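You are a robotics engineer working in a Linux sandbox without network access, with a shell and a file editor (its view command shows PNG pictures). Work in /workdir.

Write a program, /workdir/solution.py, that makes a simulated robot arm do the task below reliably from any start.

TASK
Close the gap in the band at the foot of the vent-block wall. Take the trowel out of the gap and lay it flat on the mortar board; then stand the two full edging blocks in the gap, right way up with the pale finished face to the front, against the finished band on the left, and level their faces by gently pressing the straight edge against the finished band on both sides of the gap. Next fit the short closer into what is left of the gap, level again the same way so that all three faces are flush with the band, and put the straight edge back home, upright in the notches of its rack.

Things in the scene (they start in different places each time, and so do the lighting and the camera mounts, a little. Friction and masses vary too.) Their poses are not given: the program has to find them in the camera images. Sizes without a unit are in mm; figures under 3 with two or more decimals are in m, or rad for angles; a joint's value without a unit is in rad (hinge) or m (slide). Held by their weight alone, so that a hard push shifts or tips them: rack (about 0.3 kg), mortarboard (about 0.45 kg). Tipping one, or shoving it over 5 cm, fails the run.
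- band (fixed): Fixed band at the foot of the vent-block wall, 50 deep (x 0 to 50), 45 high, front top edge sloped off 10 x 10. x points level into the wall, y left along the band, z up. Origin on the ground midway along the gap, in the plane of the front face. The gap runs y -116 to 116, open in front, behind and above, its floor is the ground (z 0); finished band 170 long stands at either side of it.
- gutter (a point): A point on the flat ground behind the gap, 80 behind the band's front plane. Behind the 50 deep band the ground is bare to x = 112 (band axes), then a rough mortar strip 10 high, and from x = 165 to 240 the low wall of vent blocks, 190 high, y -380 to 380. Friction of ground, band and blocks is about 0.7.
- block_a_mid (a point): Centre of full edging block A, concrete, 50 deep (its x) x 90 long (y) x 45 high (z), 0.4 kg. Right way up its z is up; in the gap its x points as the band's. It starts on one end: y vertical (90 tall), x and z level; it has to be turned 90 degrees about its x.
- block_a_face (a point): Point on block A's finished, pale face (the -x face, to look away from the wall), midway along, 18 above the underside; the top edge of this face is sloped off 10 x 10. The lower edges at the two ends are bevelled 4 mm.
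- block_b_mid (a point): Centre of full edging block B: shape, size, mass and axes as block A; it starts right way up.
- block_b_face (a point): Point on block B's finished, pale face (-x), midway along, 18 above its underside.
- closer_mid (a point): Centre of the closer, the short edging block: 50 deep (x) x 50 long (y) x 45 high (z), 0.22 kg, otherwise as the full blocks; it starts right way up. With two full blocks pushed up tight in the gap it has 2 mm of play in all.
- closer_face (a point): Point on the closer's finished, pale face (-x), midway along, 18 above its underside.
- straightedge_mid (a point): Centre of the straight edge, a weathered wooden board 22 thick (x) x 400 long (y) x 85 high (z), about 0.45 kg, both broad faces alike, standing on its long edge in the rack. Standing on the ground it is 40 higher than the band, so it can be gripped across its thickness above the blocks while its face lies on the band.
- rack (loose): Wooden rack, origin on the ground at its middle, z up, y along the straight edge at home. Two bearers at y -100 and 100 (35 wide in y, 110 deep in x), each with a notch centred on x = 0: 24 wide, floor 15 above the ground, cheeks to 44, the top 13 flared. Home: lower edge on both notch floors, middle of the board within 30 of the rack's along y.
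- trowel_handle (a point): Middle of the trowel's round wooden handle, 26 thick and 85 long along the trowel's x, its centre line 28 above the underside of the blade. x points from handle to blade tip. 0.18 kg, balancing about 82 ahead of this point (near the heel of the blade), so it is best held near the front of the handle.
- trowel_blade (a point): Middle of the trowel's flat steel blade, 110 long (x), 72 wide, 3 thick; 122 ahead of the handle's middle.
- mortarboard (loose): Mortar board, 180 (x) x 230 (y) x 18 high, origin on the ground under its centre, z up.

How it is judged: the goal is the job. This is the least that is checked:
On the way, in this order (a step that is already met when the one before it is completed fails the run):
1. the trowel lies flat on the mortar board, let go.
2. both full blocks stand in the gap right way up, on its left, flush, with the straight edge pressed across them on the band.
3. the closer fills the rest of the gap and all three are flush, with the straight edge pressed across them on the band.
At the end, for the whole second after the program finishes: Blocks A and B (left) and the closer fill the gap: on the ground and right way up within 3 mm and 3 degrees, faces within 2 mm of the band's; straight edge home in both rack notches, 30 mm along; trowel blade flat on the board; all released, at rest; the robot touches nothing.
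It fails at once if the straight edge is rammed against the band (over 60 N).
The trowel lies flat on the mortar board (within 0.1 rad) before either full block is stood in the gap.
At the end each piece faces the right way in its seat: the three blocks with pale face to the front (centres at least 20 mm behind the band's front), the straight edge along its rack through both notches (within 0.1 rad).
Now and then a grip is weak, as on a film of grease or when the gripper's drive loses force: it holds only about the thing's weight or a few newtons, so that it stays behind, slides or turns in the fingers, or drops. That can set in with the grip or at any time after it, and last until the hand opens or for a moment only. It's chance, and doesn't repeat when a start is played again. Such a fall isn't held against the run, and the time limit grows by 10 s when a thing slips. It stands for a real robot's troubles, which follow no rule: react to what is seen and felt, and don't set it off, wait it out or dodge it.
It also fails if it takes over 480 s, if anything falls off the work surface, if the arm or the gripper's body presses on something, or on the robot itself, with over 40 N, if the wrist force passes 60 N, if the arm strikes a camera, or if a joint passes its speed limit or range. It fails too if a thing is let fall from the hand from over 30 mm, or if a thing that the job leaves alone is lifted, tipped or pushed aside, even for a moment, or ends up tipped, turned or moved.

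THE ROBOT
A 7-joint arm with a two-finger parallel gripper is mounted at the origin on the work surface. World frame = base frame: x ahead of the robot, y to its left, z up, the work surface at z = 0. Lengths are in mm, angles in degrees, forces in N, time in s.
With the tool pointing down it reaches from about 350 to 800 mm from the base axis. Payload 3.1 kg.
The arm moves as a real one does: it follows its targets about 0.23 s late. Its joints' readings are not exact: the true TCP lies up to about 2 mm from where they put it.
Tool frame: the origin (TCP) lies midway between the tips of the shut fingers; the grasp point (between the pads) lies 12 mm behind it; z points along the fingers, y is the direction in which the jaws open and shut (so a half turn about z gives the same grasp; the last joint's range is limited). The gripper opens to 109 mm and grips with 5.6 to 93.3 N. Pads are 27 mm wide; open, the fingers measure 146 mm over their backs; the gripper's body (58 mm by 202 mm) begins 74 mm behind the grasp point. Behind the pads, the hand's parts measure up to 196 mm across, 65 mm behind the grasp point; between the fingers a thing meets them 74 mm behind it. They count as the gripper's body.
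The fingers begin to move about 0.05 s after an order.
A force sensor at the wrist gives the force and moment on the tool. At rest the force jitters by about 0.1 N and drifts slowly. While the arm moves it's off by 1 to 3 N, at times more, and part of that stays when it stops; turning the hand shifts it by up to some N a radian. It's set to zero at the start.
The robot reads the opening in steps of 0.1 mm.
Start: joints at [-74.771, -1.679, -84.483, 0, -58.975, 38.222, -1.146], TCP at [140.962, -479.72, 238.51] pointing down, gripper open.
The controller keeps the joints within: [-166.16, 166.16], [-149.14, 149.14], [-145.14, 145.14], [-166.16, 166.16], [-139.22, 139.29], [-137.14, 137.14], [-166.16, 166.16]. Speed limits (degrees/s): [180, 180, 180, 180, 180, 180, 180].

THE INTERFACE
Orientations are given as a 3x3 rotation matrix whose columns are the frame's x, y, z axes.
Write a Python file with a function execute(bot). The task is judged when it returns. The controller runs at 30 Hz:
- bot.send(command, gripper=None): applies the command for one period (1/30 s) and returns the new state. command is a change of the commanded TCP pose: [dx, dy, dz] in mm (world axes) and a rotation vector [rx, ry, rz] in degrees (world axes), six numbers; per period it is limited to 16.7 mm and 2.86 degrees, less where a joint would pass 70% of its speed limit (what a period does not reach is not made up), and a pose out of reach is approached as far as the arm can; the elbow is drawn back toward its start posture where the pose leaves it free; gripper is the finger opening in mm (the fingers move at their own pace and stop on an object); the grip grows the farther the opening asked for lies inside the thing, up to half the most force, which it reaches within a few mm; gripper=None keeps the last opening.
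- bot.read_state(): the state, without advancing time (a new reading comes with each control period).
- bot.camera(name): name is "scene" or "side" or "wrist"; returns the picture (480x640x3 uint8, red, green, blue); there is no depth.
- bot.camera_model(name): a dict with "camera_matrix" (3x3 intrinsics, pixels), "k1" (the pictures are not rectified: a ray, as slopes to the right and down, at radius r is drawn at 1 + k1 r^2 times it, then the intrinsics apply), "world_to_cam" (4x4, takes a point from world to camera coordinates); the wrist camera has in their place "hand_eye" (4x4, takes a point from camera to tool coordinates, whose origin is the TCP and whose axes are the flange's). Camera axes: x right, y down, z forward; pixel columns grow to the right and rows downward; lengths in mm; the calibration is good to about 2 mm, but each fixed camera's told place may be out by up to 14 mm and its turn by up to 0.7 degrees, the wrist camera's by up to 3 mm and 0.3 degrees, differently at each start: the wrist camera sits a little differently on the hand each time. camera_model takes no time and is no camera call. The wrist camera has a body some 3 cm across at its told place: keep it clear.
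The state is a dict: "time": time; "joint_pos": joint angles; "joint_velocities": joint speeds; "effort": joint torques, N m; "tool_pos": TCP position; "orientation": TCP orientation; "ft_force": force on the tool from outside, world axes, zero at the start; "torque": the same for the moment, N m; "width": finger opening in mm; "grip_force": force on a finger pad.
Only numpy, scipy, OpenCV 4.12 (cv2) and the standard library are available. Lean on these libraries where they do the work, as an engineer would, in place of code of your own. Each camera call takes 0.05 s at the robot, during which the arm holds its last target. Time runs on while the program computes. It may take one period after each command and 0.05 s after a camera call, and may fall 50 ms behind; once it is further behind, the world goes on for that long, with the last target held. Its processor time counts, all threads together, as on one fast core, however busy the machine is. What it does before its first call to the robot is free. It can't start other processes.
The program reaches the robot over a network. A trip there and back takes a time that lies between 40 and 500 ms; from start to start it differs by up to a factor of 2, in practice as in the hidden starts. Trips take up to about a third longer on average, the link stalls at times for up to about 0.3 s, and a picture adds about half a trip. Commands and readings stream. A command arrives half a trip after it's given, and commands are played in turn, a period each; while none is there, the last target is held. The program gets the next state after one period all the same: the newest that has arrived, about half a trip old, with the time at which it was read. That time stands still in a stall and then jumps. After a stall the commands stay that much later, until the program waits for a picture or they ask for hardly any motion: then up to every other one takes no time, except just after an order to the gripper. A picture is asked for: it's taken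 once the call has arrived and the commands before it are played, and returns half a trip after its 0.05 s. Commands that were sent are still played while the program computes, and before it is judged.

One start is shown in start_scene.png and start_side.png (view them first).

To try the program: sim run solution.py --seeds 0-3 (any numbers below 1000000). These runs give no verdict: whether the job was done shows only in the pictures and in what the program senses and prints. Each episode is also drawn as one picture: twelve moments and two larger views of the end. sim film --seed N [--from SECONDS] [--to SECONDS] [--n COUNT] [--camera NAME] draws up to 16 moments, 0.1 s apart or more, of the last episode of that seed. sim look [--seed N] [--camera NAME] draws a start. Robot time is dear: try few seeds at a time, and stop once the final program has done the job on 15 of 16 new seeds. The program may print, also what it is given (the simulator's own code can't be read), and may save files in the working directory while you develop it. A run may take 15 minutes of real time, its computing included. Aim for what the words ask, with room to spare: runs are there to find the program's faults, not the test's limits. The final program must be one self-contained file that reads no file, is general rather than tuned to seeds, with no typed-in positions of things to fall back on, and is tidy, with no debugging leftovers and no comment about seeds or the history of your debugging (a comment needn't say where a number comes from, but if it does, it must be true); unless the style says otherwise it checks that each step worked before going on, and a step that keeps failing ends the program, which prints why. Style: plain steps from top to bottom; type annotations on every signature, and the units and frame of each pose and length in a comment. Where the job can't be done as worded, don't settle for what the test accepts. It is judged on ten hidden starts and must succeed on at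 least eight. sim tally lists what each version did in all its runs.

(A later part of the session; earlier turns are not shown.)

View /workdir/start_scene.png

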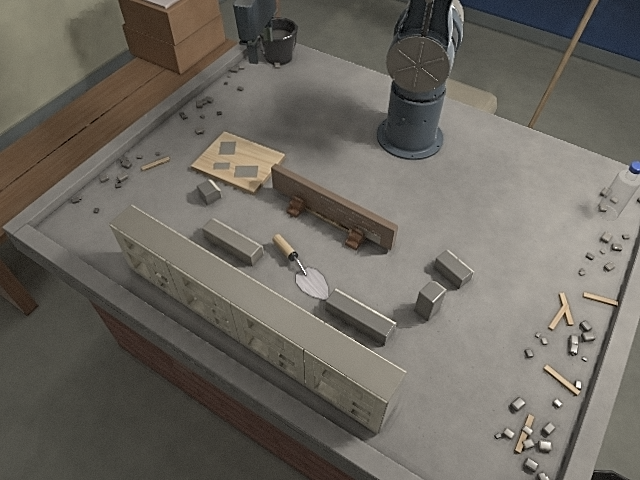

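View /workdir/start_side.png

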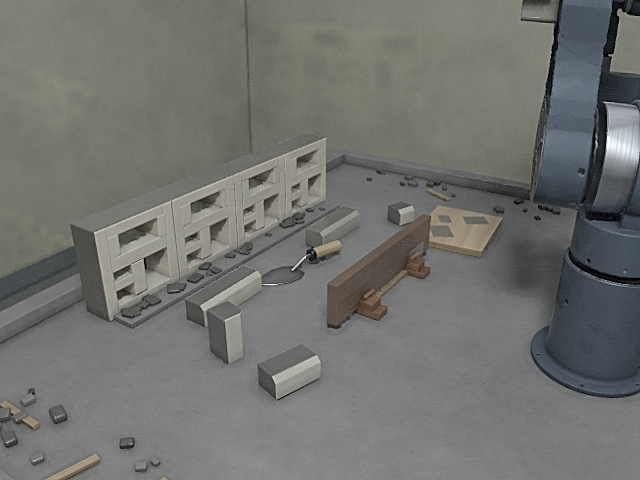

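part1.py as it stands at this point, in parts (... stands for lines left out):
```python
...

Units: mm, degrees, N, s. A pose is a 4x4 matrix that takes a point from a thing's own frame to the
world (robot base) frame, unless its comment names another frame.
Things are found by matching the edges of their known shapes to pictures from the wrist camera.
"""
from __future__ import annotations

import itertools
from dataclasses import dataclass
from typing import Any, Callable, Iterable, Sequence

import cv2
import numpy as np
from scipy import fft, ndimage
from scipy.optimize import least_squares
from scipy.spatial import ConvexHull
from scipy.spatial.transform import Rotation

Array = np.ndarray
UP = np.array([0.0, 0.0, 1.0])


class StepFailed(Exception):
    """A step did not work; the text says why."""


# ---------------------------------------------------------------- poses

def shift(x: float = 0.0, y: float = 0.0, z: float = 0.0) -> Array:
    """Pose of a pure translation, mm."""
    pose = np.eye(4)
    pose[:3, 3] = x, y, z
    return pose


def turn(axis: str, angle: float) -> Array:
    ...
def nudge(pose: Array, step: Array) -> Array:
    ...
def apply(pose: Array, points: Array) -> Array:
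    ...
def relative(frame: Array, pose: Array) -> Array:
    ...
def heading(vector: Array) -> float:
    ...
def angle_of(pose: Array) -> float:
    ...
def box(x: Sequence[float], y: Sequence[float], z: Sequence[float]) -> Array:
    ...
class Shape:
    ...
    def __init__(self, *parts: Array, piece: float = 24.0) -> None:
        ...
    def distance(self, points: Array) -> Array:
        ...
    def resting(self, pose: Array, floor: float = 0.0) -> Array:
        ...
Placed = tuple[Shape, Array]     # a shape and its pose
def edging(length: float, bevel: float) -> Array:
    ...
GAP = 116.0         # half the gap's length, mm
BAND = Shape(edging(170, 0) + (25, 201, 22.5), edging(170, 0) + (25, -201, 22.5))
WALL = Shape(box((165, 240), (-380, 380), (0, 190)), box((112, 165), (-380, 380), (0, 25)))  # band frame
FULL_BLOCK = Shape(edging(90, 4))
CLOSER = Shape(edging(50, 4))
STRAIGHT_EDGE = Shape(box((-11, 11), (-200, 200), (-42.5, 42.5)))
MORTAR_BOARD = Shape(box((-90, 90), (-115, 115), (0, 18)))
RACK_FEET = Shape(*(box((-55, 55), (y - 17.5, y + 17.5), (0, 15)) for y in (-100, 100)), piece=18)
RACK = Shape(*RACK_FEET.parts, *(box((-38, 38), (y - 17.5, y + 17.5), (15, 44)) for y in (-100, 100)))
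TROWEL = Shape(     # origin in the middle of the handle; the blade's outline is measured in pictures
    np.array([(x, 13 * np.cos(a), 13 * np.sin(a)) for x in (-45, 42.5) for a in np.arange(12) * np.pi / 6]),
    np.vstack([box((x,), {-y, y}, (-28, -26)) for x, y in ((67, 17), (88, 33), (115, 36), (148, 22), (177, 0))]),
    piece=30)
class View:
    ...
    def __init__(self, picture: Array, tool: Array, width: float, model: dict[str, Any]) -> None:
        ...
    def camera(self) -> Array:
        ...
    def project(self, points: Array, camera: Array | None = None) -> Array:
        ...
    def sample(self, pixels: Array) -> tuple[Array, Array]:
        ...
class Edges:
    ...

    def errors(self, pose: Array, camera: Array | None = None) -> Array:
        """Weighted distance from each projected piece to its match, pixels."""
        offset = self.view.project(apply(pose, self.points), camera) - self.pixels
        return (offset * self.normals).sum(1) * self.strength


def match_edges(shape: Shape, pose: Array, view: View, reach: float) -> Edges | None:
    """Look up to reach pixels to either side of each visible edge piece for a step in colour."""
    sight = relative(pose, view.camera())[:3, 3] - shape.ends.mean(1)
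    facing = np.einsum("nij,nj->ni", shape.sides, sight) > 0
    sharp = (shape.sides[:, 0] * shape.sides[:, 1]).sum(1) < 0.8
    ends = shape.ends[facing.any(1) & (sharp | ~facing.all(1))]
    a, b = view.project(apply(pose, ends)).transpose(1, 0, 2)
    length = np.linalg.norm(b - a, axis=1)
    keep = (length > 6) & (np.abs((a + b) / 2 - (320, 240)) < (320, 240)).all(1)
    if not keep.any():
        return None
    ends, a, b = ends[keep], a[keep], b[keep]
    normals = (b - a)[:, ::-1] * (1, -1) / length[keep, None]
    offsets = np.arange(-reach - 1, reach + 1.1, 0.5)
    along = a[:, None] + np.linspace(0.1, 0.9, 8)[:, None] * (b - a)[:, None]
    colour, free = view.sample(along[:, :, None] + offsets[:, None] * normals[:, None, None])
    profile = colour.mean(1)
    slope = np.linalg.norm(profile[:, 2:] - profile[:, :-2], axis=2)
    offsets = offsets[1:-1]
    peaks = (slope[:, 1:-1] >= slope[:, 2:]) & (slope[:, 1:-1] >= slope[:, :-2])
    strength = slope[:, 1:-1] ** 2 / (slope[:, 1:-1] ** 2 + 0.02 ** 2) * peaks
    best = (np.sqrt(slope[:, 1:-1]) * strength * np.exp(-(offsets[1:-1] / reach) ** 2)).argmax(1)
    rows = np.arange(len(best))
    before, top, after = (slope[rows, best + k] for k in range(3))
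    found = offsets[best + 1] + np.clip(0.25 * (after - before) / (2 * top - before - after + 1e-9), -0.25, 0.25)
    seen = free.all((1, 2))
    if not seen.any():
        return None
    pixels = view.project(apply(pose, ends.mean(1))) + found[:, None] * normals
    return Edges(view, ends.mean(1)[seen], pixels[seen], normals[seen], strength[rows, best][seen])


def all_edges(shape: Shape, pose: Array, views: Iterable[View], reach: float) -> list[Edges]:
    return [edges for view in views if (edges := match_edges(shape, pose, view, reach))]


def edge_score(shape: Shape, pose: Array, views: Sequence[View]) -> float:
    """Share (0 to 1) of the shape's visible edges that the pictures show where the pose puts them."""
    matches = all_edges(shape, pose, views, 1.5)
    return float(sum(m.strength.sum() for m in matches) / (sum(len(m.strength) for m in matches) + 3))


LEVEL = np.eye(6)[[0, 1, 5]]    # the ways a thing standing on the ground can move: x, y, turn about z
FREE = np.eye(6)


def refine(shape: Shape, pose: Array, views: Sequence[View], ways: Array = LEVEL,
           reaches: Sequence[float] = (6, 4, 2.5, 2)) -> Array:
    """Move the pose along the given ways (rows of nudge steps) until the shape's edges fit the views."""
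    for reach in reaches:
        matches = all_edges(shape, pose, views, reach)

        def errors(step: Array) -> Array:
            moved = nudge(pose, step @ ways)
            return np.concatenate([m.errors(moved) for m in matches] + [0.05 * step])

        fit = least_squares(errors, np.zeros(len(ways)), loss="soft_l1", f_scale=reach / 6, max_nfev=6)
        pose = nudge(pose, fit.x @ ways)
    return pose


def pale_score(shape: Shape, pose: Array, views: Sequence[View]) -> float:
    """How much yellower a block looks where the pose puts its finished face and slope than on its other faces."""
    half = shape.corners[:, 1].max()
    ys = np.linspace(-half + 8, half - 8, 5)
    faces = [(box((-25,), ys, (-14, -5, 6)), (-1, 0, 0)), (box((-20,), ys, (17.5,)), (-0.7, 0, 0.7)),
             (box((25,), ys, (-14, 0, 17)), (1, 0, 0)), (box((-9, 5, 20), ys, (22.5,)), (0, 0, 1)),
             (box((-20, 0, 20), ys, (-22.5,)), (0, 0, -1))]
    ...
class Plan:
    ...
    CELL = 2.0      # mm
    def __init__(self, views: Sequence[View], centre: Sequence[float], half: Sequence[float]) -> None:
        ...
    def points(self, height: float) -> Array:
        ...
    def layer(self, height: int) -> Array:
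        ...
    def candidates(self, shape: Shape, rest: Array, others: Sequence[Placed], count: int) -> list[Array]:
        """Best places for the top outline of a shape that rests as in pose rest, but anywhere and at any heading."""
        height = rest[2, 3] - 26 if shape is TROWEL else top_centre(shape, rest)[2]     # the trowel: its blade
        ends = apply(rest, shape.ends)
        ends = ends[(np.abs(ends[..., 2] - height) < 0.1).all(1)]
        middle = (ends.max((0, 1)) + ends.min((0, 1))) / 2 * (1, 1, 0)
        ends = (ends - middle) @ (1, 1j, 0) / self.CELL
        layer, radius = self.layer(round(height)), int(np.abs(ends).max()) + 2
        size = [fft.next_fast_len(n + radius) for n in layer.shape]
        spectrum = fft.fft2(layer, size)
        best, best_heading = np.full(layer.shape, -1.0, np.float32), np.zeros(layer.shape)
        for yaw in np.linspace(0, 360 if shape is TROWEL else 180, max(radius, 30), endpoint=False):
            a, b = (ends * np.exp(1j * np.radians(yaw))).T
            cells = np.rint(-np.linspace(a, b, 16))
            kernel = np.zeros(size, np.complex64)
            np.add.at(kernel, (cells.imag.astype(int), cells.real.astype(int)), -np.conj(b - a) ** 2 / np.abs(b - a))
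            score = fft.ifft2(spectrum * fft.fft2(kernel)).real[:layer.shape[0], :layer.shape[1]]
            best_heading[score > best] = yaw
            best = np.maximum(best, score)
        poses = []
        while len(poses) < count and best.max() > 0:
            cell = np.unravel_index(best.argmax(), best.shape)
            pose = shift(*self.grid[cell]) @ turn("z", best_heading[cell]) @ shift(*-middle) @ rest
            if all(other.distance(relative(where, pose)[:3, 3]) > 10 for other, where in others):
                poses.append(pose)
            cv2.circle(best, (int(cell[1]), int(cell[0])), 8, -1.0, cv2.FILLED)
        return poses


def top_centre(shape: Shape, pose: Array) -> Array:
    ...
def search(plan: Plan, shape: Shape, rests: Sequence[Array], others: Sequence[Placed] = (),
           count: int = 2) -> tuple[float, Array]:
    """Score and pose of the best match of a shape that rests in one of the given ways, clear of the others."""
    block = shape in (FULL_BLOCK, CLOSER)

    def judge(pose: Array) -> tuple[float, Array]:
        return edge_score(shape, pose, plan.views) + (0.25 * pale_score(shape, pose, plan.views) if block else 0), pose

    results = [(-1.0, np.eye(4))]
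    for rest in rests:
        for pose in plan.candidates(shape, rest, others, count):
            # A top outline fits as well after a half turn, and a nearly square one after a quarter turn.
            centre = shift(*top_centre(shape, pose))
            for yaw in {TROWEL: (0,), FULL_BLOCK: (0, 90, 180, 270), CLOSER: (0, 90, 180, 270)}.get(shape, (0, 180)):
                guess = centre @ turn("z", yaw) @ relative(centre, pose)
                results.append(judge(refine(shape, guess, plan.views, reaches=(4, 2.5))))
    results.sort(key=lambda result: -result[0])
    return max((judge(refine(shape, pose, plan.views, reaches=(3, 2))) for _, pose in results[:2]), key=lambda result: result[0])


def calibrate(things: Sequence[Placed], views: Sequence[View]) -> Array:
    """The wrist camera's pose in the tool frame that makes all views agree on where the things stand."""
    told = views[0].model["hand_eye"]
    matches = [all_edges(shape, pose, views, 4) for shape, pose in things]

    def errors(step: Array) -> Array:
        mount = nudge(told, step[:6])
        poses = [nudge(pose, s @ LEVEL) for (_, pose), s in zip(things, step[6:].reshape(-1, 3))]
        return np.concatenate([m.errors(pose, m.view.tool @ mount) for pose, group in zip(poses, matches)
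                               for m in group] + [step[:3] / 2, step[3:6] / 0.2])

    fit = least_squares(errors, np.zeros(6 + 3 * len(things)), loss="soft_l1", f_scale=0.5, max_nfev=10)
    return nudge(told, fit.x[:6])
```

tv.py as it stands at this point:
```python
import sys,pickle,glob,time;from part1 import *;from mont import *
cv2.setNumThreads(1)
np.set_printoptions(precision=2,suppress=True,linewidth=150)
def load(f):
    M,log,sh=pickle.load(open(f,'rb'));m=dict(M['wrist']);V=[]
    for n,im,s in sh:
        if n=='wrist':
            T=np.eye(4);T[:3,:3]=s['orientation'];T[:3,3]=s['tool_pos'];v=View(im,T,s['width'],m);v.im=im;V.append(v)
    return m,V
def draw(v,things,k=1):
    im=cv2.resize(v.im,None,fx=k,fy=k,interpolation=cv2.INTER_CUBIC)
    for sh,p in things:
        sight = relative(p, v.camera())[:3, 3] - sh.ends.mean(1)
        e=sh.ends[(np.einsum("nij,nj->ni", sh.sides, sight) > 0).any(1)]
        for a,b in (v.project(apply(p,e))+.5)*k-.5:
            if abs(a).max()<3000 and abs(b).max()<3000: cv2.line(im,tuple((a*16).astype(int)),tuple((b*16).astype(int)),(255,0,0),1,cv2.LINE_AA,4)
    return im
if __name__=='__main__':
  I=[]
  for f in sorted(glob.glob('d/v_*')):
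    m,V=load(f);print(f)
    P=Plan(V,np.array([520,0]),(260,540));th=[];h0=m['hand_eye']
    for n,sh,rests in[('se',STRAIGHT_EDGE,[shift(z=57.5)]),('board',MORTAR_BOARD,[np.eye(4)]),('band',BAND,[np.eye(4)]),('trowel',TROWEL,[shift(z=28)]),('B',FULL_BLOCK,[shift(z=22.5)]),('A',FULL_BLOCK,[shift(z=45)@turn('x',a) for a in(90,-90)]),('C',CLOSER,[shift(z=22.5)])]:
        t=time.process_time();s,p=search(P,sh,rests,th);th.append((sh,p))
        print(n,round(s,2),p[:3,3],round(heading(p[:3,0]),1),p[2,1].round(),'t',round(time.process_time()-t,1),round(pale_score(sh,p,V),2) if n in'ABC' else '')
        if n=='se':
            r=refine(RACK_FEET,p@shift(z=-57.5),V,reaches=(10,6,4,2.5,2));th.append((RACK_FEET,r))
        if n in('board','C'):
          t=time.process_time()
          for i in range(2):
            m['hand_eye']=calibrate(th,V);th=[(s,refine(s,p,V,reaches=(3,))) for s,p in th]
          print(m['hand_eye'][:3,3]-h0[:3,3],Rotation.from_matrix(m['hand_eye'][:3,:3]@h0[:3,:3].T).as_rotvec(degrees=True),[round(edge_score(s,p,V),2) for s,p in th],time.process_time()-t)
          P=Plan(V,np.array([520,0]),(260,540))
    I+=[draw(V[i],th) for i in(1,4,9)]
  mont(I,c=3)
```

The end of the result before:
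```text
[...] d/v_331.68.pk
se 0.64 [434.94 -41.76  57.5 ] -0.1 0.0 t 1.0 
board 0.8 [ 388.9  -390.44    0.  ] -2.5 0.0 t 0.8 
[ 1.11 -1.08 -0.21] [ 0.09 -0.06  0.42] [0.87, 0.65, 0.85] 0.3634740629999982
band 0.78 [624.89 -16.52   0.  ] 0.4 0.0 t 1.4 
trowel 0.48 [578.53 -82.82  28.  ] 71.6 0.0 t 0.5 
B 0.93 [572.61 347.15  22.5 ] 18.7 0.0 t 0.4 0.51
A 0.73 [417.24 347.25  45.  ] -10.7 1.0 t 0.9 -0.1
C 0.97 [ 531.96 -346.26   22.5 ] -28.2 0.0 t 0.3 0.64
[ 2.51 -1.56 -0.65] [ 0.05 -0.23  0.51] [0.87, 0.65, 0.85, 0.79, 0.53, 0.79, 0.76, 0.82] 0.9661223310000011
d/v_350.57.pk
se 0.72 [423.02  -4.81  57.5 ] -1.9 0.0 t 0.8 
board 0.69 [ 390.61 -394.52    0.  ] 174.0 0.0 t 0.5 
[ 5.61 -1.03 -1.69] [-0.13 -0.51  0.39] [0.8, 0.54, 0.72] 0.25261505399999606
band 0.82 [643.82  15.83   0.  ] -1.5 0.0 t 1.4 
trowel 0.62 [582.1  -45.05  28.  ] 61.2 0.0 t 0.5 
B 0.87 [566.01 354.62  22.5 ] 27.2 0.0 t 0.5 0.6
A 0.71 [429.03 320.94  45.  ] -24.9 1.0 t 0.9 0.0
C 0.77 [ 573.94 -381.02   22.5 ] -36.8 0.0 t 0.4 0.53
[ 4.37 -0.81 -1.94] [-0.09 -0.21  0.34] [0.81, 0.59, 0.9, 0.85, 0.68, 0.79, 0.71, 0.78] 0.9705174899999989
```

```bash
cd /workdir; python3 - <<'E'
s=open('part1.py').read()
s=s.replace("import itertools\n","import functools\nimport itertools\n").replace("Any, Callable, Iterable, Sequence","Any, Callable, Sequence")
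s=s.replace('''class StepFailed(Exception):
    """A step did not work; the text says why."""
''','''class StepFailed(Exception):
    """A try at a step did not work; the text says why."""


class GaveUp(Exception):
    """The job cannot go on; the text says why."""
''')
s=s.replace('''def match_edges(shape: Shape, pose: Array, view: View, reach: float) -> Edges | None:''','''def match_edges(shape: Shape, pose: Array, view: View, reach: float, others: Sequence[Placed]) -> Edges | None:''')
s=s.replace('''    if not keep.any():
        return None
    ends, a, b''','''    if others and keep.any():
        middles = apply(pose, ends.mean(1))
        rays = view.camera()[:3, 3] - middles
        rays = middles + rays / rays[:, 2:] * np.array([4, 12, 24, 40, 60])[:, None, None]
        for other, where in others:
            keep &= other.distance(apply(np.linalg.inv(where), rays)).min(0) > -0.5
    if not keep.any():
        return None
    ends, a, b''')
s=s.replace('''views: Iterable[View], reach: float) -> list[Edges]:
    return [edges for view in views if (edges := match_edges(shape, pose, view, reach))]''','''views: Sequence[View], reach: float,
              others: Sequence[Placed] = ()) -> list[Edges]:
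    """Matches in all views, without the pieces that the other things hide."""
    near = [(other, where) for other, where in others
            if other.distance(apply(relative(where, pose), shape.corners)).min() < 40]
    return [edges for view in views if (edges := match_edges(shape, pose, view, reach, near))]''')
s=s.replace("views: Sequence[View]) -> float:\n    \"\"\"Share","views: Sequence[View], others: Sequence[Placed] = ()) -> float:\n    \"\"\"Share").replace("views, 1.5)","views, 1.5, others)")
s=s.replace('''views: Sequence[View], ways: Array = LEVEL,
           reaches''','''views: Sequence[View], others: Sequence[Placed] = (), ways: Array = LEVEL,
           reaches''').replace("matches = all_edges(shape, pose, views, reach)","matches = all_edges(shape, pose, views, reach, others)")
s=s.replace("np.linspace(0, 360 if shape is TROWEL else 180, max(radius, 30), endpoint=False)","np.arange(0, 360 if shape is TROWEL else 180, min(180 / radius, 5))")
s=s.replace('''        return edge_score(shape, pose, plan.views) + (0.25 * pale_score(shape, pose, plan.views) if block else 0), pose
''','''        pale = pale_score(shape, pose, plan.views) if block else 0.0
        return edge_score(shape, pose, plan.views, others) + 0.25 * pale, pose
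''')
s=s.replace("refine(shape, guess, plan.views, reaches=(4, 2.5))","refine(shape, guess, plan.views, others, reaches=reaches)")
s=s.replace("    results = [(-1.0","    reaches = (12, 8, 5, 3) if shape is TROWEL else (4, 2.5)\n    results = [(-1.0")
s=s.replace('''    return max((judge(refine(shape, pose, plan.views, reaches=(3, 2))) for _, pose in results[:2]), key=lambda result: result[0])''','''    finalists = [judge(refine(shape, pose, plan.views, others, reaches=(3, 2))) for _, pose in results[:2]]
    return max(finalists, key=lambda result: result[0])''')
a=s.index("def calibrate")
s=s[:a]+'''def calibrate(things: Sequence[Placed], views: Sequence[View], told: Array) -> Array:
    """The wrist camera's pose in the tool frame, near the told one, at which all views agree about the things."""
    matches = [all_edges(shape, pose, views, 4) for shape, pose in things]

    def errors(step: Array) -> Array:
        mount = nudge(told, step[:6])
        poses = [nudge(pose, s @ LEVEL) for (_, pose), s in zip(things, step[6:].reshape(-1, 3))]
        return np.concatenate([m.errors(pose, m.view.tool @ mount) for pose, group in zip(poses, matches)
                               for m in group] + [step[:3] / 2, step[3:6] / 0.3])

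    fit = least_squares(errors, np.zeros(6 + 3 * len(things)), loss="soft_l1", f_scale=0.7, max_nfev=12)
    return nudge(told, fit.x[:6])
'''
open('part1.py','w').write(s)
s=open('tv.py').read().replace("calibrate(th,V)","calibrate(th,V,h0)");open('tv.py','w').write(s)
E
cat > part2.py <<'E'


# ---------------------------------------------------------------- moving
# The jaws stay level throughout, so a tool pose is also written as five numbers, a "stance":
# TCP x, y, z (mm, world), heading of the tool's x axis, and tilt about the jaws' axis (degrees).

RATE = 30           # control periods a second
PAD = 12.0          # from the grasp point to the TCP, mm
WRIST = 370.0       # from the TCP back to the last bending joint, mm (fitted to joint readings)
TRAVEL = 140.0      # TCP height at which the empty hand clears every loose thing, mm
OPEN = 108.0        # finger opening, mm


def tool_pose(stance: Array) -> Array:
    return shift(*stance[:3]) @ turn("z", stance[3]) @ turn("x", 180) @ turn("y", stance[4])


def stance_of(tool: Array) -> Array:
    """Stance of a tool pose, with the heading that lies within the last joint's turn."""
    yaw = heading(tool[:3, 1]) + 90
    middle = heading(apply(tool, (0, 0, -WRIST))) + 180
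    tilt = np.degrees(np.arctan2(tool[2, 0], -tool[2, 2]))
    return np.array([*tool[:3, 3], middle + (yaw - middle + 180) % 360 - 180, tilt])


def twist(tool: Array) -> float:
    """Roughly how far the last joint is from the middle of its range at this tool pose, degrees."""
    return abs(stance_of(tool)[3] - heading(apply(tool, (0, 0, -WRIST))) - 180)


def reachable(tool: Array) -> bool:
    return 350 < np.linalg.norm(apply(tool, (0, 0, -WRIST))[:2]) < 780 and twist(tool) < 145


def raised(tool: Array, height: float) -> Array:
    return shift(z=height) @ tool


def grasp_pose(point: Array, jaws: Array, approach: Array = -UP) -> Array:
    """Tool pose with the grasp point at point (mm), given the tool's y and z axes, all in one frame."""
    pose = np.eye(4)
    pose[:3, :3] = np.column_stack([np.cross(jaws, approach), jaws, approach])
    pose[:3, 3] = point + PAD * approach
    return pose


@functools.lru_cache
def hand_shape(opening: float) -> Shape:
    """Fingers, body, camera and wrist at the given opening, mm, tool frame."""
    fingers = [box((-13.5, 13.5), (side * opening / 2, side * (opening / 2 + 18.5)), (-77, 0)) for side in (-1, 1)]
    return Shape(*fingers, box((-14, 14), (-98, 98), (-86, -77)), box((-29, 29), (-101, 101), (-190, -86)),
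                 box((-103, -29), (-37, 4), (-196, -156)), box((-50, 50), (-50, 50), (-WRIST, -190)))


def clearance(movers: Sequence[Placed], others: Sequence[Placed]) -> float:
    """Least distance between any of the movers and any of the others, mm."""
    least = np.inf
    for (shape, pose), (other, where) in itertools.product(movers, others):
        between = relative(where, pose)
        least = min(least, other.distance(apply(between, shape.outline)).min())
        if least > 0:
            least = min(least, shape.distance(apply(np.linalg.inv(between), other.outline)).min())
    return float(least)


class Arm:
    """Streams smooth moves to the robot and watches the wrist force and the fingers meanwhile."""

    def __init__(self, bot: Any) -> None:
        self.bot = bot
        self.state = bot.read_state()
        self.model = dict(bot.camera_model("wrist"))
        self.stance = stance_of(self.tool())        # the target sent last
        self.opening = OPEN                         # the finger opening asked for, mm
        self.held_width: float | None = None        # finger opening on the thing in the hand, mm

    def tool(self) -> Array:
        """The measured tool pose."""
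        pose = shift(*self.state["tool_pos"])
        pose[:3, :3] = self.state["orientation"]
        return pose

    def target(self) -> Array:
        return tool_pose(self.stance)

    def send(self, change: Array) -> None:
        self.state = self.bot.send(change, self.opening)
        if self.held_width is not None and abs(self.state["width"] - self.held_width) > 4:
            self.held_width = None
            raise StepFailed("it slipped from the fingers")

    def step(self, stance: Array) -> None:
        """Send one period's move to the stance."""
        change = offset(self.target(), tool_pose(stance))
        self.stance = stance
        self.send(change)

    def wait(self, seconds: float) -> None:
        for _ in range(round(seconds * RATE)):
            self.send(np.zeros(6))

    def move(self, tool: Array, speed: float = 300.0) -> None:
        """Move to a tool pose at a top speed in mm/s; go back and fail if the hand runs into something."""
        start, goal = self.stance, stance_of(tool)
        distance, angle = np.linalg.norm((goal - start)[:3]), np.linalg.norm((goal - start)[3:])
        seconds = max(1.57 * distance / speed, 1.57 * angle / 70, np.sqrt(distance / 150), np.sqrt(angle / 50))
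        before = self.state["ft_force"]
        for phase in np.linspace(0, np.pi, int(np.ceil(seconds * RATE)) + 1)[1:]:
            self.step(start + (goal - start) * (1 - np.cos(phase)) / 2)
            if np.linalg.norm(self.state["ft_force"] - before) > 25 > np.linalg.norm(self.state["ft_force"]) - 35:
                self.yield_to_contact()
                raise StepFailed("the hand ran into something")

    def yield_to_contact(self) -> None:
        """Take the target back to where the TCP is, so that it stops pushing."""
        for point in np.linspace(self.stance[:3], self.state["tool_pos"], 4)[1:]:
            self.step(np.r_[point, self.stance[3:]])

    def settle(self) -> None:
        """Wait until the arm has come to rest at its target."""
        quiet = 0
        for period in range(3 * RATE):
            self.send(np.zeros(6))
            there = np.abs(offset(self.tool(), self.target())).max() < 1.2 or period > 1.2 * RATE
            quiet = quiet + 1 if there and np.abs(self.state["joint_velocities"]).max() < 0.25 else 0
            if quiet >= 3:
                return

    def trim(self) -> None:
        """Settle, then cancel what is left between the measured pose and the target."""
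        self.settle()
        error = offset(self.tool(), self.target())
        if np.abs(error[:3]).max() > 25:
            raise GaveUp("the arm does not reach its target")
        if np.abs(error[:3]).max() > 0.5 or np.abs(error[3:]).max() > 0.15:
            for _ in range(8):
                self.send(error / 8)
            self.wait(0.6)
            self.settle()

    def wrench(self) -> Array:
        """Force (N) and moment (N m) on the tool, world axes."""
        return np.r_[self.state["ft_force"], self.state["torque"]]

    def resting_wrench(self) -> Array:
        self.settle()
        readings = []
        for _ in range(5):
            self.send(np.zeros(6))
            readings.append(self.wrench())
        return np.mean(readings, axis=0)

    def feel(self, direction: Array, distance: float, speed: float = 3.0, force: float = 4.0) -> bool:
        """Creep along a world direction (mm, mm/s) until something resists with the force (N); True if it did."""
        zero = self.resting_wrench()
        periods = int(distance / speed * RATE)
        for period in range(periods + RATE * 2 // 3):
            self.step(self.stance + np.r_[direction, 0, 0] * speed / RATE * (period < periods))
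            if (zero - self.wrench())[:3] @ direction > force:
                self.yield_to_contact()
                self.wait(0.4)
                return True
        return False

    def open(self, opening: float) -> None:
        self.held_width, self.opening = None, opening
        for _ in range(3 * RATE):
            self.send(np.zeros(6))
            if abs(self.state["width"] - opening) < 1.5:
                return

    def close(self, thickness: float) -> None:
        """Grip a thing of the given thickness, mm."""
        self.opening = thickness - 12
        widths = []
        for _ in range(3 * RATE):
            self.send(np.zeros(6))
            widths.append(self.state["width"])
            if len(widths) > 10 and np.ptp(widths[-10:]) < 0.25 and widths[-1] < thickness + 3:
                break
        if abs(widths[-1] - thickness) > 3:
            raise StepFailed(f"the fingers closed to {widths[-1]:.0f} mm, not {thickness:.0f} mm")
        self.held_width = widths[-1]

    def picture(self) -> View:
        self.settle()
        picture = self.bot.camera("wrist")
        self.send(np.zeros(6))
        return View(picture, self.tool(), self.state["width"], self.model)

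    def travel(self, tool: Array) -> None:
        """Take the empty hand to a tool pose by way of the travelling height."""
        if np.linalg.norm(tool[:2, 3] - self.stance[:2]) > 20 or angle_of(relative(self.target(), tool)) > 5:
            self.move(raised(self.target(), max(TRAVEL - self.stance[2], 0)))
            self.move(raised(tool, max(TRAVEL - tool[2, 3], 0)))
        self.move(tool, 150)


def offset(start: Array, goal: Array) -> Array:
    """The move from one pose to another: mm, then a rotation vector in degrees, world axes."""
    spin = Rotation.from_matrix(goal[:3, :3] @ start[:3, :3].T).as_rotvec(degrees=True)
    return np.r_[goal[:3, 3] - start[:3, 3], spin]


# ---------------------------------------------------------------- the things, and handling them

SHAPES = {"band": BAND, "wall": WALL, "rack": RACK, "mortar board": MORTAR_BOARD, "straight edge": STRAIGHT_EDGE,
          "trowel": TROWEL, "block A": FULL_BLOCK, "block B": FULL_BLOCK, "closer": CLOSER}
FOUND = 0.5         # least score of a match that is believed
ON_END = [turn("x", 90), turn("x", -90)]
ANY_FACE = [np.eye(4), *ON_END, turn("x", 180), turn("y", 90), turn("y", -90)]


class Site:
    """What is known of the things on the work surface, and the skills to look at them and move them."""

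    def __init__(self, arm: Arm) -> None:
        self.arm = arm
        self.poses: dict[str, Array] = {}
        self.held = ""                  # name of the thing in the hand
        self.grip = np.eye(4)           # its pose in the tool frame, as planned
        self.grip_seen = np.eye(4)      # the same, as the camera saw it when the fingers closed
        self.grip_score = 0.0

    def others(self, *names: str) -> list[Placed]:
        return [(SHAPES[name], pose) for name, pose in self.poses.items() if name not in names]

    def in_band(self, name: str) -> Array:
        """A thing's pose in the band frame."""
        return relative(self.poses["band"], self.poses[name])

    def survey(self) -> list[View]:
        """Pictures of the arm's whole working area, out along one line and back with the hand turned about."""
        self.arm.opening = OPEN
        views = []
        for x, yaw, ys in ((440, 90, np.linspace(-375, 375, 6)), (580, 270, np.linspace(375, -375, 6))):
            for y in ys:    # TCP, mm, world
                self.arm.travel(tool_pose(np.array([x, y, 300, yaw, 0])))
                if not views:
                    self.arm.trim()
                views.append(self.arm.picture())
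        return views

    def look(self, spots: Array, along: Array, height: float = TRAVEL + 10) -> list[View]:
        """Pictures with the camera above each spot (mm, world), the tool's x axis along or against a direction."""
        mount = self.arm.model["hand_eye"][:3, 3]
        plans = []
        for yaw in heading(along) + np.array([0, 180]):
            level = tool_pose(np.array([0, 0, height, yaw, 0]))
            tools = [shift(*(spot - apply(level, mount))[:2]) @ level for spot in spots]
            for order in (tools, tools[::-1]):
                effort = np.abs(stance_of(order[0]) - self.arm.stance) @ (1, 1, 0, 4, 0)
                plans.append((sum(not reachable(tool) for tool in order), effort, order))
        views = []
        for tool in min(plans, key=lambda plan: plan[:2])[2]:
            self.arm.move(raised(self.arm.target(), max(TRAVEL - self.arm.stance[2], 0)))
            self.arm.opening = OPEN
            self.arm.travel(tool)
            views.append(self.arm.picture())
        return views

    def rests(self, name: str, floors: Sequence[float]) -> list[Array]:
        """The ways a thing can lie on level supports of the given heights (mm)."""
        shape = SHAPES[name]
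        return [shape.resting(face, floor) for floor in floors
                for face in (ANY_FACE if shape in (FULL_BLOCK, CLOSER) else ANY_FACE[:1])]

    def locate(self, name: str) -> Array:
        """Look closely at a thing where it was last known to be; if it is not there, search for it."""
        shape, others = SHAPES[name], self.others(name)
        floors = {TROWEL: (0, 18), STRAIGHT_EDGE: (0, 15)}.get(shape, (0,))
        for wide in (False, True):
            if wide:
                floors += () if shape is STRAIGHT_EDGE else (45,) if shape is TROWEL else (18, 45)
                plan = Plan(self.survey(), self.poses[name][:2, 3], (220, 220))
                _, self.poses[name] = search(plan, shape, self.rests(name, floors), others)
            pose = self.poses[name]
            middle = apply(pose, (shape.corners.max(0) + shape.corners.min(0)) / 2)
            along = pose[:3, 0] if shape is TROWEL else np.cross(UP, pose[:3, 0])
            along = along / np.linalg.norm(along) if np.linalg.norm(along) > 0.5 else pose[:3, 1]
            front = np.cross(UP, along)
            spread = 110 if shape is STRAIGHT_EDGE else 35
            views = self.look(middle + np.array([60 * front - spread * along, spread * along - 25 * front]), along,
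                              TRAVEL + (70 if shape in (STRAIGHT_EDGE, TROWEL) else 10))
            score, pose = search(Plan(views, middle[:2], (230, 230) if spread > 35 else (120, 120)), shape,
                                 self.rests(name, floors), others, count=1)
            if score > FOUND:
                self.poses[name] = pose
                return pose
        raise GaveUp(f"the {name} is nowhere to be seen in a pose that it can be picked up from")

    def take(self, name: str, tool: Array, grip: Array, thickness: float, spare: float = 14.0) -> None:
        """Grip a thing with the tool at its pose; grip is the thing's pose in the tool frame; spare is in mm."""
        arm = self.arm
        opening = min(thickness + spare, OPEN)
        if clearance([(hand_shape(opening), tool)], self.others(name)) < 0:
            raise GaveUp(f"there is no room for the hand at the {name}")
        if np.linalg.norm(arm.stance[:2] - tool[:2, 3]) > 5 or arm.stance[2] >= TRAVEL:
            arm.opening = opening
            arm.travel(tool @ shift(z=-55))
            arm.open(opening)
        arm.move(tool, 70)
        arm.trim()
        arm.close(thickness)
        view = arm.picture()
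        seen = refine(SHAPES[name], view.tool @ grip, [view], ways=FREE, reaches=(10, 6, 4, 3))
        self.held, self.grip, self.grip_seen = name, grip, relative(view.tool, seen)
        self.grip_score = edge_score(SHAPES[name], seen, [view])

    def check_grip(self) -> None:
        """Fail if the camera shows that the thing has moved in the fingers."""
        view, shape = self.arm.picture(), SHAPES[self.held]
        x, y, z = view.tool[:3, :3].T
        ways = np.array([[*x, 0, 0, 0], [*z, 0, 0, 0], [0, 0, 0, *y]])
        expected = view.tool @ self.grip_seen
        seen = refine(shape, expected, [view], ways=ways, reaches=(4, 3))
        slip = relative(expected, seen)
        if (np.linalg.norm(slip[:3, 3]) > 3 or angle_of(slip) > 3
                or edge_score(shape, seen, [view]) < 0.55 * self.grip_score):
            raise StepFailed("it moved in the fingers")

    def tool_for(self, pose: Array) -> Array:
        """The tool pose that puts the held thing at the given pose."""
        return pose @ np.linalg.inv(self.grip)

    def carry(self, goal: Array) -> None:
        """Carry the held thing, no higher than it takes to clear everything, to above its goal pose; check the grip."""
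        arm, shape, others = self.arm, SHAPES[self.held], self.others(self.held)
        hand = hand_shape(round(arm.held_width))
        start, end = arm.stance, stance_of(self.tool_for(goal))
        count = int(np.abs(end - start) @ (1, 1, 0, 2, 2) / 20) + 2
        path = [tool_pose(stance) for stance in np.linspace(start, end, count)]
        lift = max(10 - apply(tool @ self.grip, shape.corners)[:, 2].min() for tool in path)
        lift = max(lift, 8)
        for tool in path:
            while clearance([(hand, raised(tool, lift)), (shape, raised(tool, lift) @ self.grip)], others) < 6:
                lift += 4
        arm.move(raised(path[0], lift), 100)
        self.check_grip()
        arm.move(raised(path[-1], lift), 180)
        self.check_grip()

    def lower(self, goal: Array, hover: float = 4.0) -> None:
        """Lower the held thing onto the support under its goal pose, feeling for it over the last mm of hover."""
        self.arm.move(raised(self.tool_for(goal), hover), 60)
        if not self.arm.feel(-UP, hover + 4):
            raise StepFailed("no support was felt under it")
        if self.arm.state["tool_pos"][2] > self.tool_for(goal)[2, 3] + 4:
            raise StepFailed("it came down on something")

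    def release(self, back: float = 50.0) -> None:
        """Let go, and draw the fingers back along themselves by so many mm."""
        arm = self.arm
        if self.held:
            self.poses[self.held], self.held = arm.tool() @ self.grip, ""
        arm.open(min(arm.state["width"] + 14, OPEN))
        arm.move(arm.target() @ shift(z=-back), 120)

    def recover(self) -> None:
        """After a failed try: set down whatever is still in the fingers, and get the hand clear."""
        arm = self.arm
        arm.held_width = None
        if np.linalg.norm(arm.resting_wrench()[:3]) > 15:
            arm.yield_to_contact()
        if arm.state["width"] > arm.opening + 2:
            arm.feel(-UP, max(arm.stance[2] - 12, 0), speed=4, force=5)
        if arm.stance[2] < TRAVEL or self.held:
            self.release()

    def attempt(self, what: str, action: Callable[[], None], tries: int = 4) -> None:
        """Run one step of the job, recovering from failed tries."""
        for _ in range(tries):
            try:
                action()
                print(f"{self.arm.state['time']:5.0f} s  done: {what}")
                return
            except StepFailed as failure:
                print(f"{self.arm.state['time']:5.0f} s  {what}: {failure}")
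                self.recover()
        raise GaveUp(f"could not {what} in {tries} tries")


# ---------------------------------------------------------------- the steps of the job

PROUD = 5.0         # how far before the band's face a block is set, for the straight edge to push it back, mm
SEATS = {"block B": GAP - 45, "block A": GAP - 135, "closer": 26 - GAP}     # centres' y, mm, band frame
PRESS = 16.0        # force of the straight edge on the band, N


def find_everything(site: Site) -> None:
    """Survey the work surface, find each thing, and correct the wrist camera's mount on the way."""
    views, poses, model = site.survey(), site.poses, site.arm.model
    told = model["hand_eye"]
    poses.clear()

    def find(plan: Plan, name: str, rests: Sequence[Array]) -> None:
        score, poses[name] = search(plan, SHAPES[name], rests, site.others(), count=3)
        if score < 0.8 * FOUND:
            raise StepFailed(f"the {name} was not found")

    def agree() -> None:
        names = [name for name in poses if name not in ("wall", "rack", "trowel")]
        for _ in range(2):
            model["hand_eye"] = calibrate([(SHAPES[name], poses[name]) for name in names], views, told)
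            poses.update({name: refine(SHAPES[name], poses[name], views, reaches=(3,)) for name in names})

    area = (520, 0), (280, 540)     # middle and half size of what the survey covers, mm, world
    plan = Plan(views, *area)
    find(plan, "straight edge", [shift(z=57.5)])
    find(plan, "mortar board", [np.eye(4)])
    agree()
    poses["rack"] = refine(RACK_FEET, poses["straight edge"] @ shift(z=-57.5), views, reaches=(16, 10, 6, 4, 2))
    plan = Plan(views, *area)
    find(plan, "band", [np.eye(4)])
    poses["wall"] = poses["band"]
    find(plan, "trowel", [shift(z=28)])
    find(plan, "block B", [shift(z=22.5)])
    find(plan, "block A", [shift(z=45) @ face for face in ON_END])
    find(plan, "closer", [shift(z=22.5)])
    agree()
    if poses["band"][:2, 0] @ poses["band"][:2, 3] < 0:
        raise StepFailed("the band was seen facing away from the robot")


def move_trowel(site: Site) -> None:
    """Lay the trowel along the mortar board, holding it at the front of its handle."""
    pose, board = site.locate("trowel"), site.poses["mortar board"]
    if not trowel_on_board(site):
        options = []
        for side, yaw in itertools.product((1, -1), (90, -90)):
            grasp = grasp_pose(np.array([24.0, 0, 0]), np.array([0.0, side, 0]))    # trowel frame
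            goal = board @ turn("z", yaw) @ shift(-72, 0, 18 + 28)
            if reachable(pose @ grasp) and reachable(goal @ grasp):
                swing = abs(stance_of(pose @ grasp)[3] - stance_of(goal @ grasp)[3])
                options.append((swing + 30 * (side < 0), grasp, goal))      # better with the blade in the picture
        if not options:
            raise GaveUp("the trowel is out of reach")
        _, grasp, goal = min(options, key=lambda option: option[0])
        site.take("trowel", pose @ grasp, np.linalg.inv(grasp), 26, spare=18)
        site.carry(goal)
        site.lower(goal)
        site.release()
        site.locate("trowel")
    if not trowel_on_board(site):
        raise StepFailed("the trowel does not lie on the board")


def trowel_on_board(site: Site) -> bool:
    blade = apply(relative(site.poses["mortar board"], site.poses["trowel"]), TROWEL.parts[1])
    return bool(np.all(np.abs(blade[:, :2]) < (90, 115)) and abs(blade[:, 2].min() - 18) < 3)


def turn_block(site: Site, name: str) -> None:
    """Give a block a quarter turn toward right way up: take it leaning one way, set it down leaning the other."""
    pose, shape, others = site.poses[name], SHAPES[name], site.others(name)
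    old_up = np.rint(pose[2, :3])       # directions in the block frame
    new_up = UP if old_up[2] == 0 else np.array([0.0, 1, 0])
    axis = np.cross(new_up, old_up)
    thickness = float(np.ptp(shape.corners @ axis))
    hand = hand_shape(min(thickness + 14, OPEN))
    quarter = nudge(np.eye(4), np.r_[0, 0, 0, 90 * axis])
    steps = sorted(itertools.product((0, -40, 40, -80, 80), (0, -40, 40, -80, 80), (0, -30, 30, -60, 60)),
                   key=np.linalg.norm)      # where to set it down: x, y (mm, world), change of heading

    def fits(tool: Array, room: float) -> bool:
        stops = [tool, tool @ shift(z=-55), raised(tool @ shift(z=-55), 50)]
        return (all(map(reachable, stops)) and apply(tool, hand.corners)[:, 2].min() > 4
                and all(clearance([(hand, stop)], others) > room for stop in stops))

    for room, lean, side in itertools.product((10, 3), (45, 35, 55, 25), (1, -1)):
        approach = -old_up * np.cos(np.radians(lean)) - new_up * np.sin(np.radians(lean))
        grasp = grasp_pose(5 * (old_up + new_up), side * axis, approach)
        if not fits(pose @ grasp, room):
            continue
        for x, y, yaw in steps:
            goal = shape.resting(nudge(pose @ quarter, np.array([x, y, 0, 0, 0, yaw])))
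            if clearance([(shape, goal)], others) > 35 and fits(goal @ grasp, 10):
                site.take(name, pose @ grasp, np.linalg.inv(grasp), thickness)
                site.carry(goal)
                site.lower(goal)
                site.release(55)
                return
    raise GaveUp(f"there is no room to turn the {name} over")


def take_block(site: Site, name: str) -> None:
    """Bring a block right way up, then take it from above by its front and back."""
    for _ in range(3):
        pose = site.locate(name)
        if pose[2, 2] > 0.9:
            break
        turn_block(site, name)
    else:
        raise StepFailed("it will not stand right way up")
    options = []
    for side, height in itertools.product((1, -1), (1, 6, 11)):     # grasp point above the centre, mm
        grasp = grasp_pose(height * UP, np.array([side, 0.0, 0]))
        room = clearance([(hand_shape(64), pose @ grasp)], site.others(name))
        swing = abs(stance_of(pose @ grasp)[3] - site.arm.stance[3])
        options.append((not reachable(pose @ grasp), -min(room, 4), swing, height, grasp))
    grasp = min(options, key=lambda option: option[:4])[4]
    site.take(name, pose @ grasp, np.linalg.inv(grasp), 50)


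def inspect_gap(site: Site, names: Sequence[str]) -> dict[str, Array]:
    """Look along the gap; return each named block's offset from its seat: x, y (mm, band frame) and heading."""
    poses = site.poses
    spots = apply(poses["band"], [(-15, y, 0) for y in (-110, 0, 110)])
    views = site.look(spots, poses["band"][:3, 1])
    poses["band"] = refine(BAND, poses["band"], views, site.others("band"), reaches=(4, 3, 2))
    offsets = {}
    for name in names:
        shape, others = SHAPES[name], site.others(name)
        y = site.in_band(name)[1, 3]
        fits = [refine(shape, poses["band"] @ shift(25 - proud, y, 22.5), views, others, reaches=(4, 3, 2))
                for proud in (0, PROUD / 2, PROUD)]
        score, poses[name] = max(((edge_score(shape, fit, views, others), fit) for fit in fits), key=lambda f: f[0])
        if score < FOUND:
            site.locate(name)
        seen = site.in_band(name)
        upright = seen[2, 2] > 0.99 and abs(seen[2, 3] - 22.5) < 3
        offsets[name] = np.array([seen[0, 3] - 25, seen[1, 3] - SEATS[name], heading(seen[:3, 0]) if upright else 180])
    return offsets


def seated(offset_from_seat: Array) -> bool:
    """Whether a block stands in its seat, flush or proud, ready for the straight edge."""
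    x, y, yaw = offset_from_seat
    return bool(-PROUD - 6 < x < 1.3 and abs(y) < 2.5 and abs(yaw) < 4)


def set_full_block(site: Site, name: str) -> None:
    """Slide a full block into the gap from the front, push it up to its neighbour on the left, and set it down."""
    arm = site.arm
    take_block(site, name)
    band = site.poses["band"]
    beside = band @ shift(25 - PROUD, SEATS[name] - 5, 22.5)
    site.carry(beside @ shift(-62, -3, 0))
    arm.move(raised(site.tool_for(beside @ shift(-62, -3, 0)), 5), 80)
    arm.move(raised(site.tool_for(beside), 4), 60)
    if not arm.feel(band[:3, 1], 10, speed=2.5):
        raise StepFailed("its neighbour on the left was not felt")
    if not arm.feel(-UP, 8, force=5):
        raise StepFailed("the ground was not felt")
    site.release()


def set_closer(site: Site) -> None:
    """Lower the closer into what is left of the gap, giving way sideways where its bevels touch."""
    arm = site.arm
    take_block(site, "closer")
    band = site.poses["band"]
    seat = band @ shift(25 - PROUD, SEATS["closer"], 22.5)
    site.carry(seat)
    arm.move(raised(site.tool_for(seat), 48), 60)
    arm.trim()
    zero, floor, left = arm.resting_wrench(), site.tool_for(seat)[2, 3], band[:3, 1]
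    for _ in range(25 * RATE):
        force, height = (arm.wrench() - zero)[:3], arm.stance[2] - floor
        if height < 5:
            break
        sideways = np.clip(0.12 * (force @ left - np.clip(force @ left, -1, 1)), -1, 1)     # mm/s
        down = (2.5 if height > 37 else 9) * np.clip(1 - force[2] / 8, -1, 1)               # mm/s
        arm.step(arm.stance + np.r_[sideways * left - down * UP, 0, 0] / RATE)
    else:
        arm.move(raised(arm.target(), 56 - height), 40)
        site.carry(seat @ shift(-65, 0, 0))
        raise StepFailed("it jams in the gap")
    if not arm.feel(-UP, 9, force=5):
        raise StepFailed("the ground was not felt")
    site.release()


def take_straight_edge(site: Site, depth: float) -> None:
    """Grip the straight edge at its middle, with the fingertips so many mm below its top."""
    pose = site.poses["straight edge"]
    grasps = [grasp_pose((42.5 - depth + PAD) * UP, np.array([side, 0.0, 0])) for side in (1, -1)]
    grasp = min(grasps, key=lambda g: abs(stance_of(pose @ g)[3] - site.arm.stance[3]))
    site.take("straight edge", pose @ grasp, np.linalg.inv(grasp), 22)


def aligned(pose: Array, like: Array) -> Array:
    """The pose or its half turn about z, whichever heads more like the other pose."""
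    return pose if pose[:3, 0] @ like[:3, 0] > 0 else pose @ turn("z", 180)


def standing_place(site: Site) -> Array:
    """Pose of the straight edge standing on the ground before the gap, midway between band and rack."""
    rack_side = apply(site.in_band("rack"), RACK.corners)[:, 0].max()
    return aligned(site.poses["band"] @ shift((rack_side - 20) / 2, 0, 42.5), site.poses["straight edge"])


def press_on_band(site: Site) -> None:
    """Push the held straight edge up to the band and turn it until it bears on both sides of the gap."""
    arm, band = site.arm, site.poses["band"]
    inward = band[:3, 0]
    before = aligned(band @ shift(-11 - PROUD - 7, 0, 42.5), site.poses["straight edge"])
    stand = standing_place(site)
    arm.move(raised(arm.target(), 4), 60)
    arm.move(raised(site.tool_for(before), 3), 60)
    site.check_grip()
    zero, start, steady = arm.resting_wrench(), arm.stance[:3], 0
    for _ in range(25 * RATE):
        wrench = arm.wrench() - zero
        push, moment = -wrench[:3] @ inward, wrench[5]      # N, N m
        gone = (arm.state["tool_pos"] - start) @ inward - PROUD - 7     # mm beyond the band's face as seen
        # The centre of pressure lies between the two lengths of band only if both of them bear.
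        bears = abs(push - PRESS) < 3 and abs(moment) < 0.05 * push and gone > -3
        steady = steady + 1 if bears else 0
        if steady > 1.2 * RATE or gone > 8:
            break
        forward = 2.5 if push < 9 and gone < -2 else np.clip(0.1 * (PRESS - push), -3, 1.5)     # mm/s
        spin = np.clip(0.25 * moment, -0.4, 0.4) * (push > 9)       # degrees/s
        arm.step(arm.stance + np.r_[forward * inward, spin, 0] / RATE)
    arm.move(shift(*(-12 * inward)) @ arm.target(), 40)
    arm.move(raised(site.tool_for(stand), 4), 80)
    if steady <= 1.2 * RATE:
        raise StepFailed("the straight edge did not come to bear on both sides of the gap")
    site.lower(stand)


def fill_and_level(site: Site, names: Sequence[str]) -> None:
    """Set the named blocks that are not yet in their seats, level them with the straight edge, and check them."""
    for name in names:
        for tries_left in (2, 1, 0):
            seen = site.in_band(name)
            if seen[2, 2] > 0.99 and seated(np.array([seen[0, 3] - 25, seen[1, 3] - SEATS[name], heading(seen[:3, 0])])):
                break
            if not tries_left:
                raise StepFailed(f"the {name} does not stay in its seat")
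            site.attempt(f"set the {name}", lambda: set_closer(site) if name == "closer" else set_full_block(site, name))
            inspect_gap(site, [name])
    pose = site.locate("straight edge")
    if pose[2, 3] > 50 or abs(site.in_band("straight edge")[1, 3]) > 25:
        take_straight_edge(site, 62)
        site.carry(standing_place(site))
        site.lower(standing_place(site))
        site.release(0)
    take_straight_edge(site, 33)
    press_on_band(site)
    site.release()
    for name, (x, y, yaw) in inspect_gap(site, names).items():
        if abs(x) + SHAPES[name].corners[:, 1].max() * abs(np.radians(yaw)) > 1.5 or abs(y) > 2.5:
            raise StepFailed(f"the {name} stands {x:.1f} mm behind the face and {y:.1f} mm left of its seat")


def rack_straight_edge(site: Site) -> None:
    """Put the straight edge back into both notches of its rack."""
    poses = site.poses
    views = site.look(apply(poses["rack"], [(0, -100, 0), (0, 100, 0)]), poses["rack"][:3, 1])
    poses["rack"] = refine(RACK_FEET, poses["rack"], views, site.others("rack"), reaches=(10, 6, 4, 2))
    site.locate("straight edge")
    if not straight_edge_home(site):
        home = aligned(poses["rack"] @ shift(z=57.5), poses["straight edge"])
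        take_straight_edge(site, 62)
        site.carry(home)
        site.lower(home, hover=33)
        site.release(70)
        site.locate("straight edge")
    if not straight_edge_home(site):
        raise StepFailed("the straight edge does not stand in both notches")


def straight_edge_home(site: Site) -> bool:
    pose = relative(site.poses["rack"], site.poses["straight edge"])
    return bool(np.all(np.abs(pose[:3, 3] - (0, 0, 57.5)) < (4, 22, 3)) and abs(pose[0, 1]) < 0.04)


def execute(bot: Any) -> None:
    cv2.setNumThreads(1)
    site = Site(Arm(bot))
    try:
        site.attempt("find everything", lambda: find_everything(site), tries=2)
        site.attempt("lay the trowel on the mortar board", lambda: move_trowel(site))
        site.attempt("set and level the full blocks", lambda: fill_and_level(site, ["block B", "block A"]))
        site.attempt("fit the closer and level all three", lambda: fill_and_level(site, list(SEATS)))
        site.attempt("put the straight edge home", lambda: rack_straight_edge(site))
    except (GaveUp, StepFailed) as reason:
        print(f"Stopped: {reason}")
E
cat > hook.py <<'E'


# ---- debugging hooks
import pickle, time as _t, sys
np.set_printoptions(precision=2,suppress=True,linewidth=170)
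_D={'views':[],'log':[],'ev':[]}; _A=[None]
def _say(*a): print(f"   [{_A[0].state['time']:.1f}]",*a)
def _p(p): return f"{p[:3,3]} h{heading(p[:3,0]):.1f} up{p[2,:3].round().astype(int)}"
_vi=View.__init__
def _vinit(self,picture,tool,width,model):
    _vi(self,picture,tool,width,model);self.id=len(_D['views']);_D['views'].append((picture,tool,width,model['hand_eye'].copy(),_A[0].state['time']))
View.__init__=_vinit
_ai=Arm.__init__
def _ainit(self,bot): _ai(self,bot);_A[0]=self;_D['model']=dict(self.model)
Arm.__init__=_ainit
_as=Arm.send
def _asend(self,c):
    try:_as(self,c)
    finally:
        s=self.state;_D['log'].append(np.r_[s['time'],self.stance,s['tool_pos'],s['ft_force'],s['torque'],s['width'],s['grip_force'],s['joint_pos']])
Arm.send=_asend
def _nm(sh): return [k for k,v in globals().items() if v is sh][0]
_se=search
def search(plan,shape,rests,others=(),count=2):
    t=_t.process_time();r=_se(plan,shape,rests,others,count);ids=[v.id for v in plan.views]
    _say('search',_nm(shape),f'{r[0]:.2f}',_p(r[1]),f'v{ids[0]}-{ids[-1]} cpu {_t.process_time()-t:.1f}');_D['ev'].append(('search',_nm(shape),r[1],ids,[(_nm(s),p) for s,p in others]));return r
_ig=inspect_gap
def inspect_gap(site,names):
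    n=len(_D['views']);r=_ig(site,names);_say('gap',_p(site.poses['band']),r);_D['ev'].append(('gap',{k:v.copy() for k,v in site.poses.items()},list(range(n,n+3))));return r
_es=edge_score;_L=[None]
def edge_score(shape,pose,views,others=()):
    r=_es(shape,pose,views,others);_L[0]=(r,pose,views[0]);return r
_cg=Site.check_grip
def _check(self):
    try:_cg(self)
    finally:
        r,p,v=_L[0];s=relative(self.grip_seen,relative(v.tool,p));_say('grip',self.held,f'{r:.2f}/{self.grip_score:.2f}',s[:3,3],f'{angle_of(s):.1f}deg F',self.arm.wrench(),f"gf {self.arm.state['grip_force']:.0f} z {self.arm.stance[2]:.0f} v{v.id}");_D['ev'].append(('grip',_nm(SHAPES[self.held]),p,[v.id]))
Site.check_grip=_check
_tk=Site.take
def _take(self,*a,**k):
    _tk(self,*a,**k);s=relative(self.grip,self.grip_seen);r,p,v=_L[0];_say('take',self.held,self.arm.stance,s[:3,3],Rotation.from_matrix(s[:3,:3]).as_rotvec(degrees=True),f"w {self.arm.state['width']:.1f} F",self.arm.wrench());_D['ev'].append(('grip',_nm(SHAPES[self.held]),p,[v.id]))
Site.take=_take
_fe=Arm.feel
def _feel(self,d,*a,**k):
    p=self.stance[:3].copy();n=len(_D['log']);r=_fe(self,d,*a,**k);L=np.array(_D['log'][n:]);_say('feel',d,r,f'{(self.stance[:3]-p)@d:.1f} peak {np.abs(L[:,9:12]-L[5,9:12]).max():.0f}');return r
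Arm.feel=_feel
_ex=execute
def execute(bot):
    try:_ex(bot)
    finally:
        k=f"{bot.camera_model('scene')['world_to_cam'][0,3]:.2f}";_D['log']=np.array(_D['log']);L=_D['log']
        print('file',k,'he',_A[0].model['hand_eye'][:3,3]-_D['model']['hand_eye'][:3,3],'jmin',L[:,17:].min(0).round(),'jmax',L[:,17:].max(0).round())
        _D['end']=[bot.camera(n) for n in('scene','side')]
        pickle.dump(_D,open(f'd/r_{k}.pk','wb'))
E
cat > mk.sh <<'E'
cat part1.py part2.py > solution.py; cat solution.py hook.py > dbg.py
E
sh mk.sh; export OMP_NUM_THREADS=1 OPENBLAS_NUM_THREADS=1; python3 tv.py | grep -E 'trowel|^\['; python3 -c "
from solution import *
s=np.array([500,100,30,100,25.]);print(stance_of(tool_pose(s)))"
```

```text
[ 0.62 -0.72 -3.04] [0.11 0.03 0.6 ] [0.87, 0.65, 0.82] 0.31684016399999937
trowel 0.59 [600.75 -64.63  28.  ] 66.3 0.0 t 0.7 
[ 2.07 -1.66 -4.06] [ 0.01 -0.15  0.66] [0.87, 0.66, 0.83, 0.77, 0.61, 0.77, 0.78, 0.75] 1.3224406450000004
[-0.66 -1.54 -1.19] [ 0.01 -0.01  0.45] [0.59, 0.53, 0.88] 0.4285938749999989
trowel 0.57 [605.55 -46.15  28.  ] 84.4 0.0 t 0.8 
[-1.84 -3.84 -0.46] [-0.06  0.14  0.54] [0.72, 0.59, 0.9, 0.81, 0.67, 0.77, 0.74, 0.78] 1.258999265
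[-0.45 -0.33  0.04] [ 0.14 -0.03  0.45] [0.81, 0.66, 0.81] 0.37881905200000077
trowel 0.57 [627.64 -63.64  28.  ] 92.8 0.0 t 0.6 
[-1.02 -0.52 -0.37] [ 0.15 -0.01  0.54] [0.82, 0.68, 0.82, 0.74, 0.59, 0.81, 0.73, 0.82] 1.0762273299999983
[-0.81 -1.38 -0.92] [-0.19 -0.02  0.35] [0.84, 0.68, 0.87] 0.22285610900000208
trowel 0.61 [577.09 -61.63  28.  ] 60.7 0.0 t 0.5 
[-0.77 -1.84 -1.27] [-0.26 -0.06  0.36] [0.84, 0.68, 0.86, 0.79, 0.58, 0.85, 0.8, 0.81] 1.1336193409999993
[ 1.15 -0.9  -0.33] [ 0.12 -0.07  0.42] [0.87, 0.64, 0.85] 0.3231341180000058
trowel 0.58 [572.59 -81.71  28.  ] 69.1 0.0 t 0.6 
[ 2.21 -1.52 -0.74] [ 0.05 -0.19  0.51] [0.87, 0.65, 0.85, 0.79, 0.59, 0.78, 0.76, 0.82] 0.8916115560000009
[ 5.94 -1.02 -1.66] [-0.13 -0.55  0.4 ] [0.8, 0.54, 0.72] 0.28402683599999534
trowel 0.62 [582.01 -45.23  28.  ] 61.3 0.0 t 0.6 
[ 3.73 -0.73 -1.69] [-0.09 -0.13  0.33] [0.81, 0.59, 0.9, 0.85, 0.69, 0.79, 0.72, 0.76] 1.2868697290000028
[500. 100.  30. 100.  25.]
```

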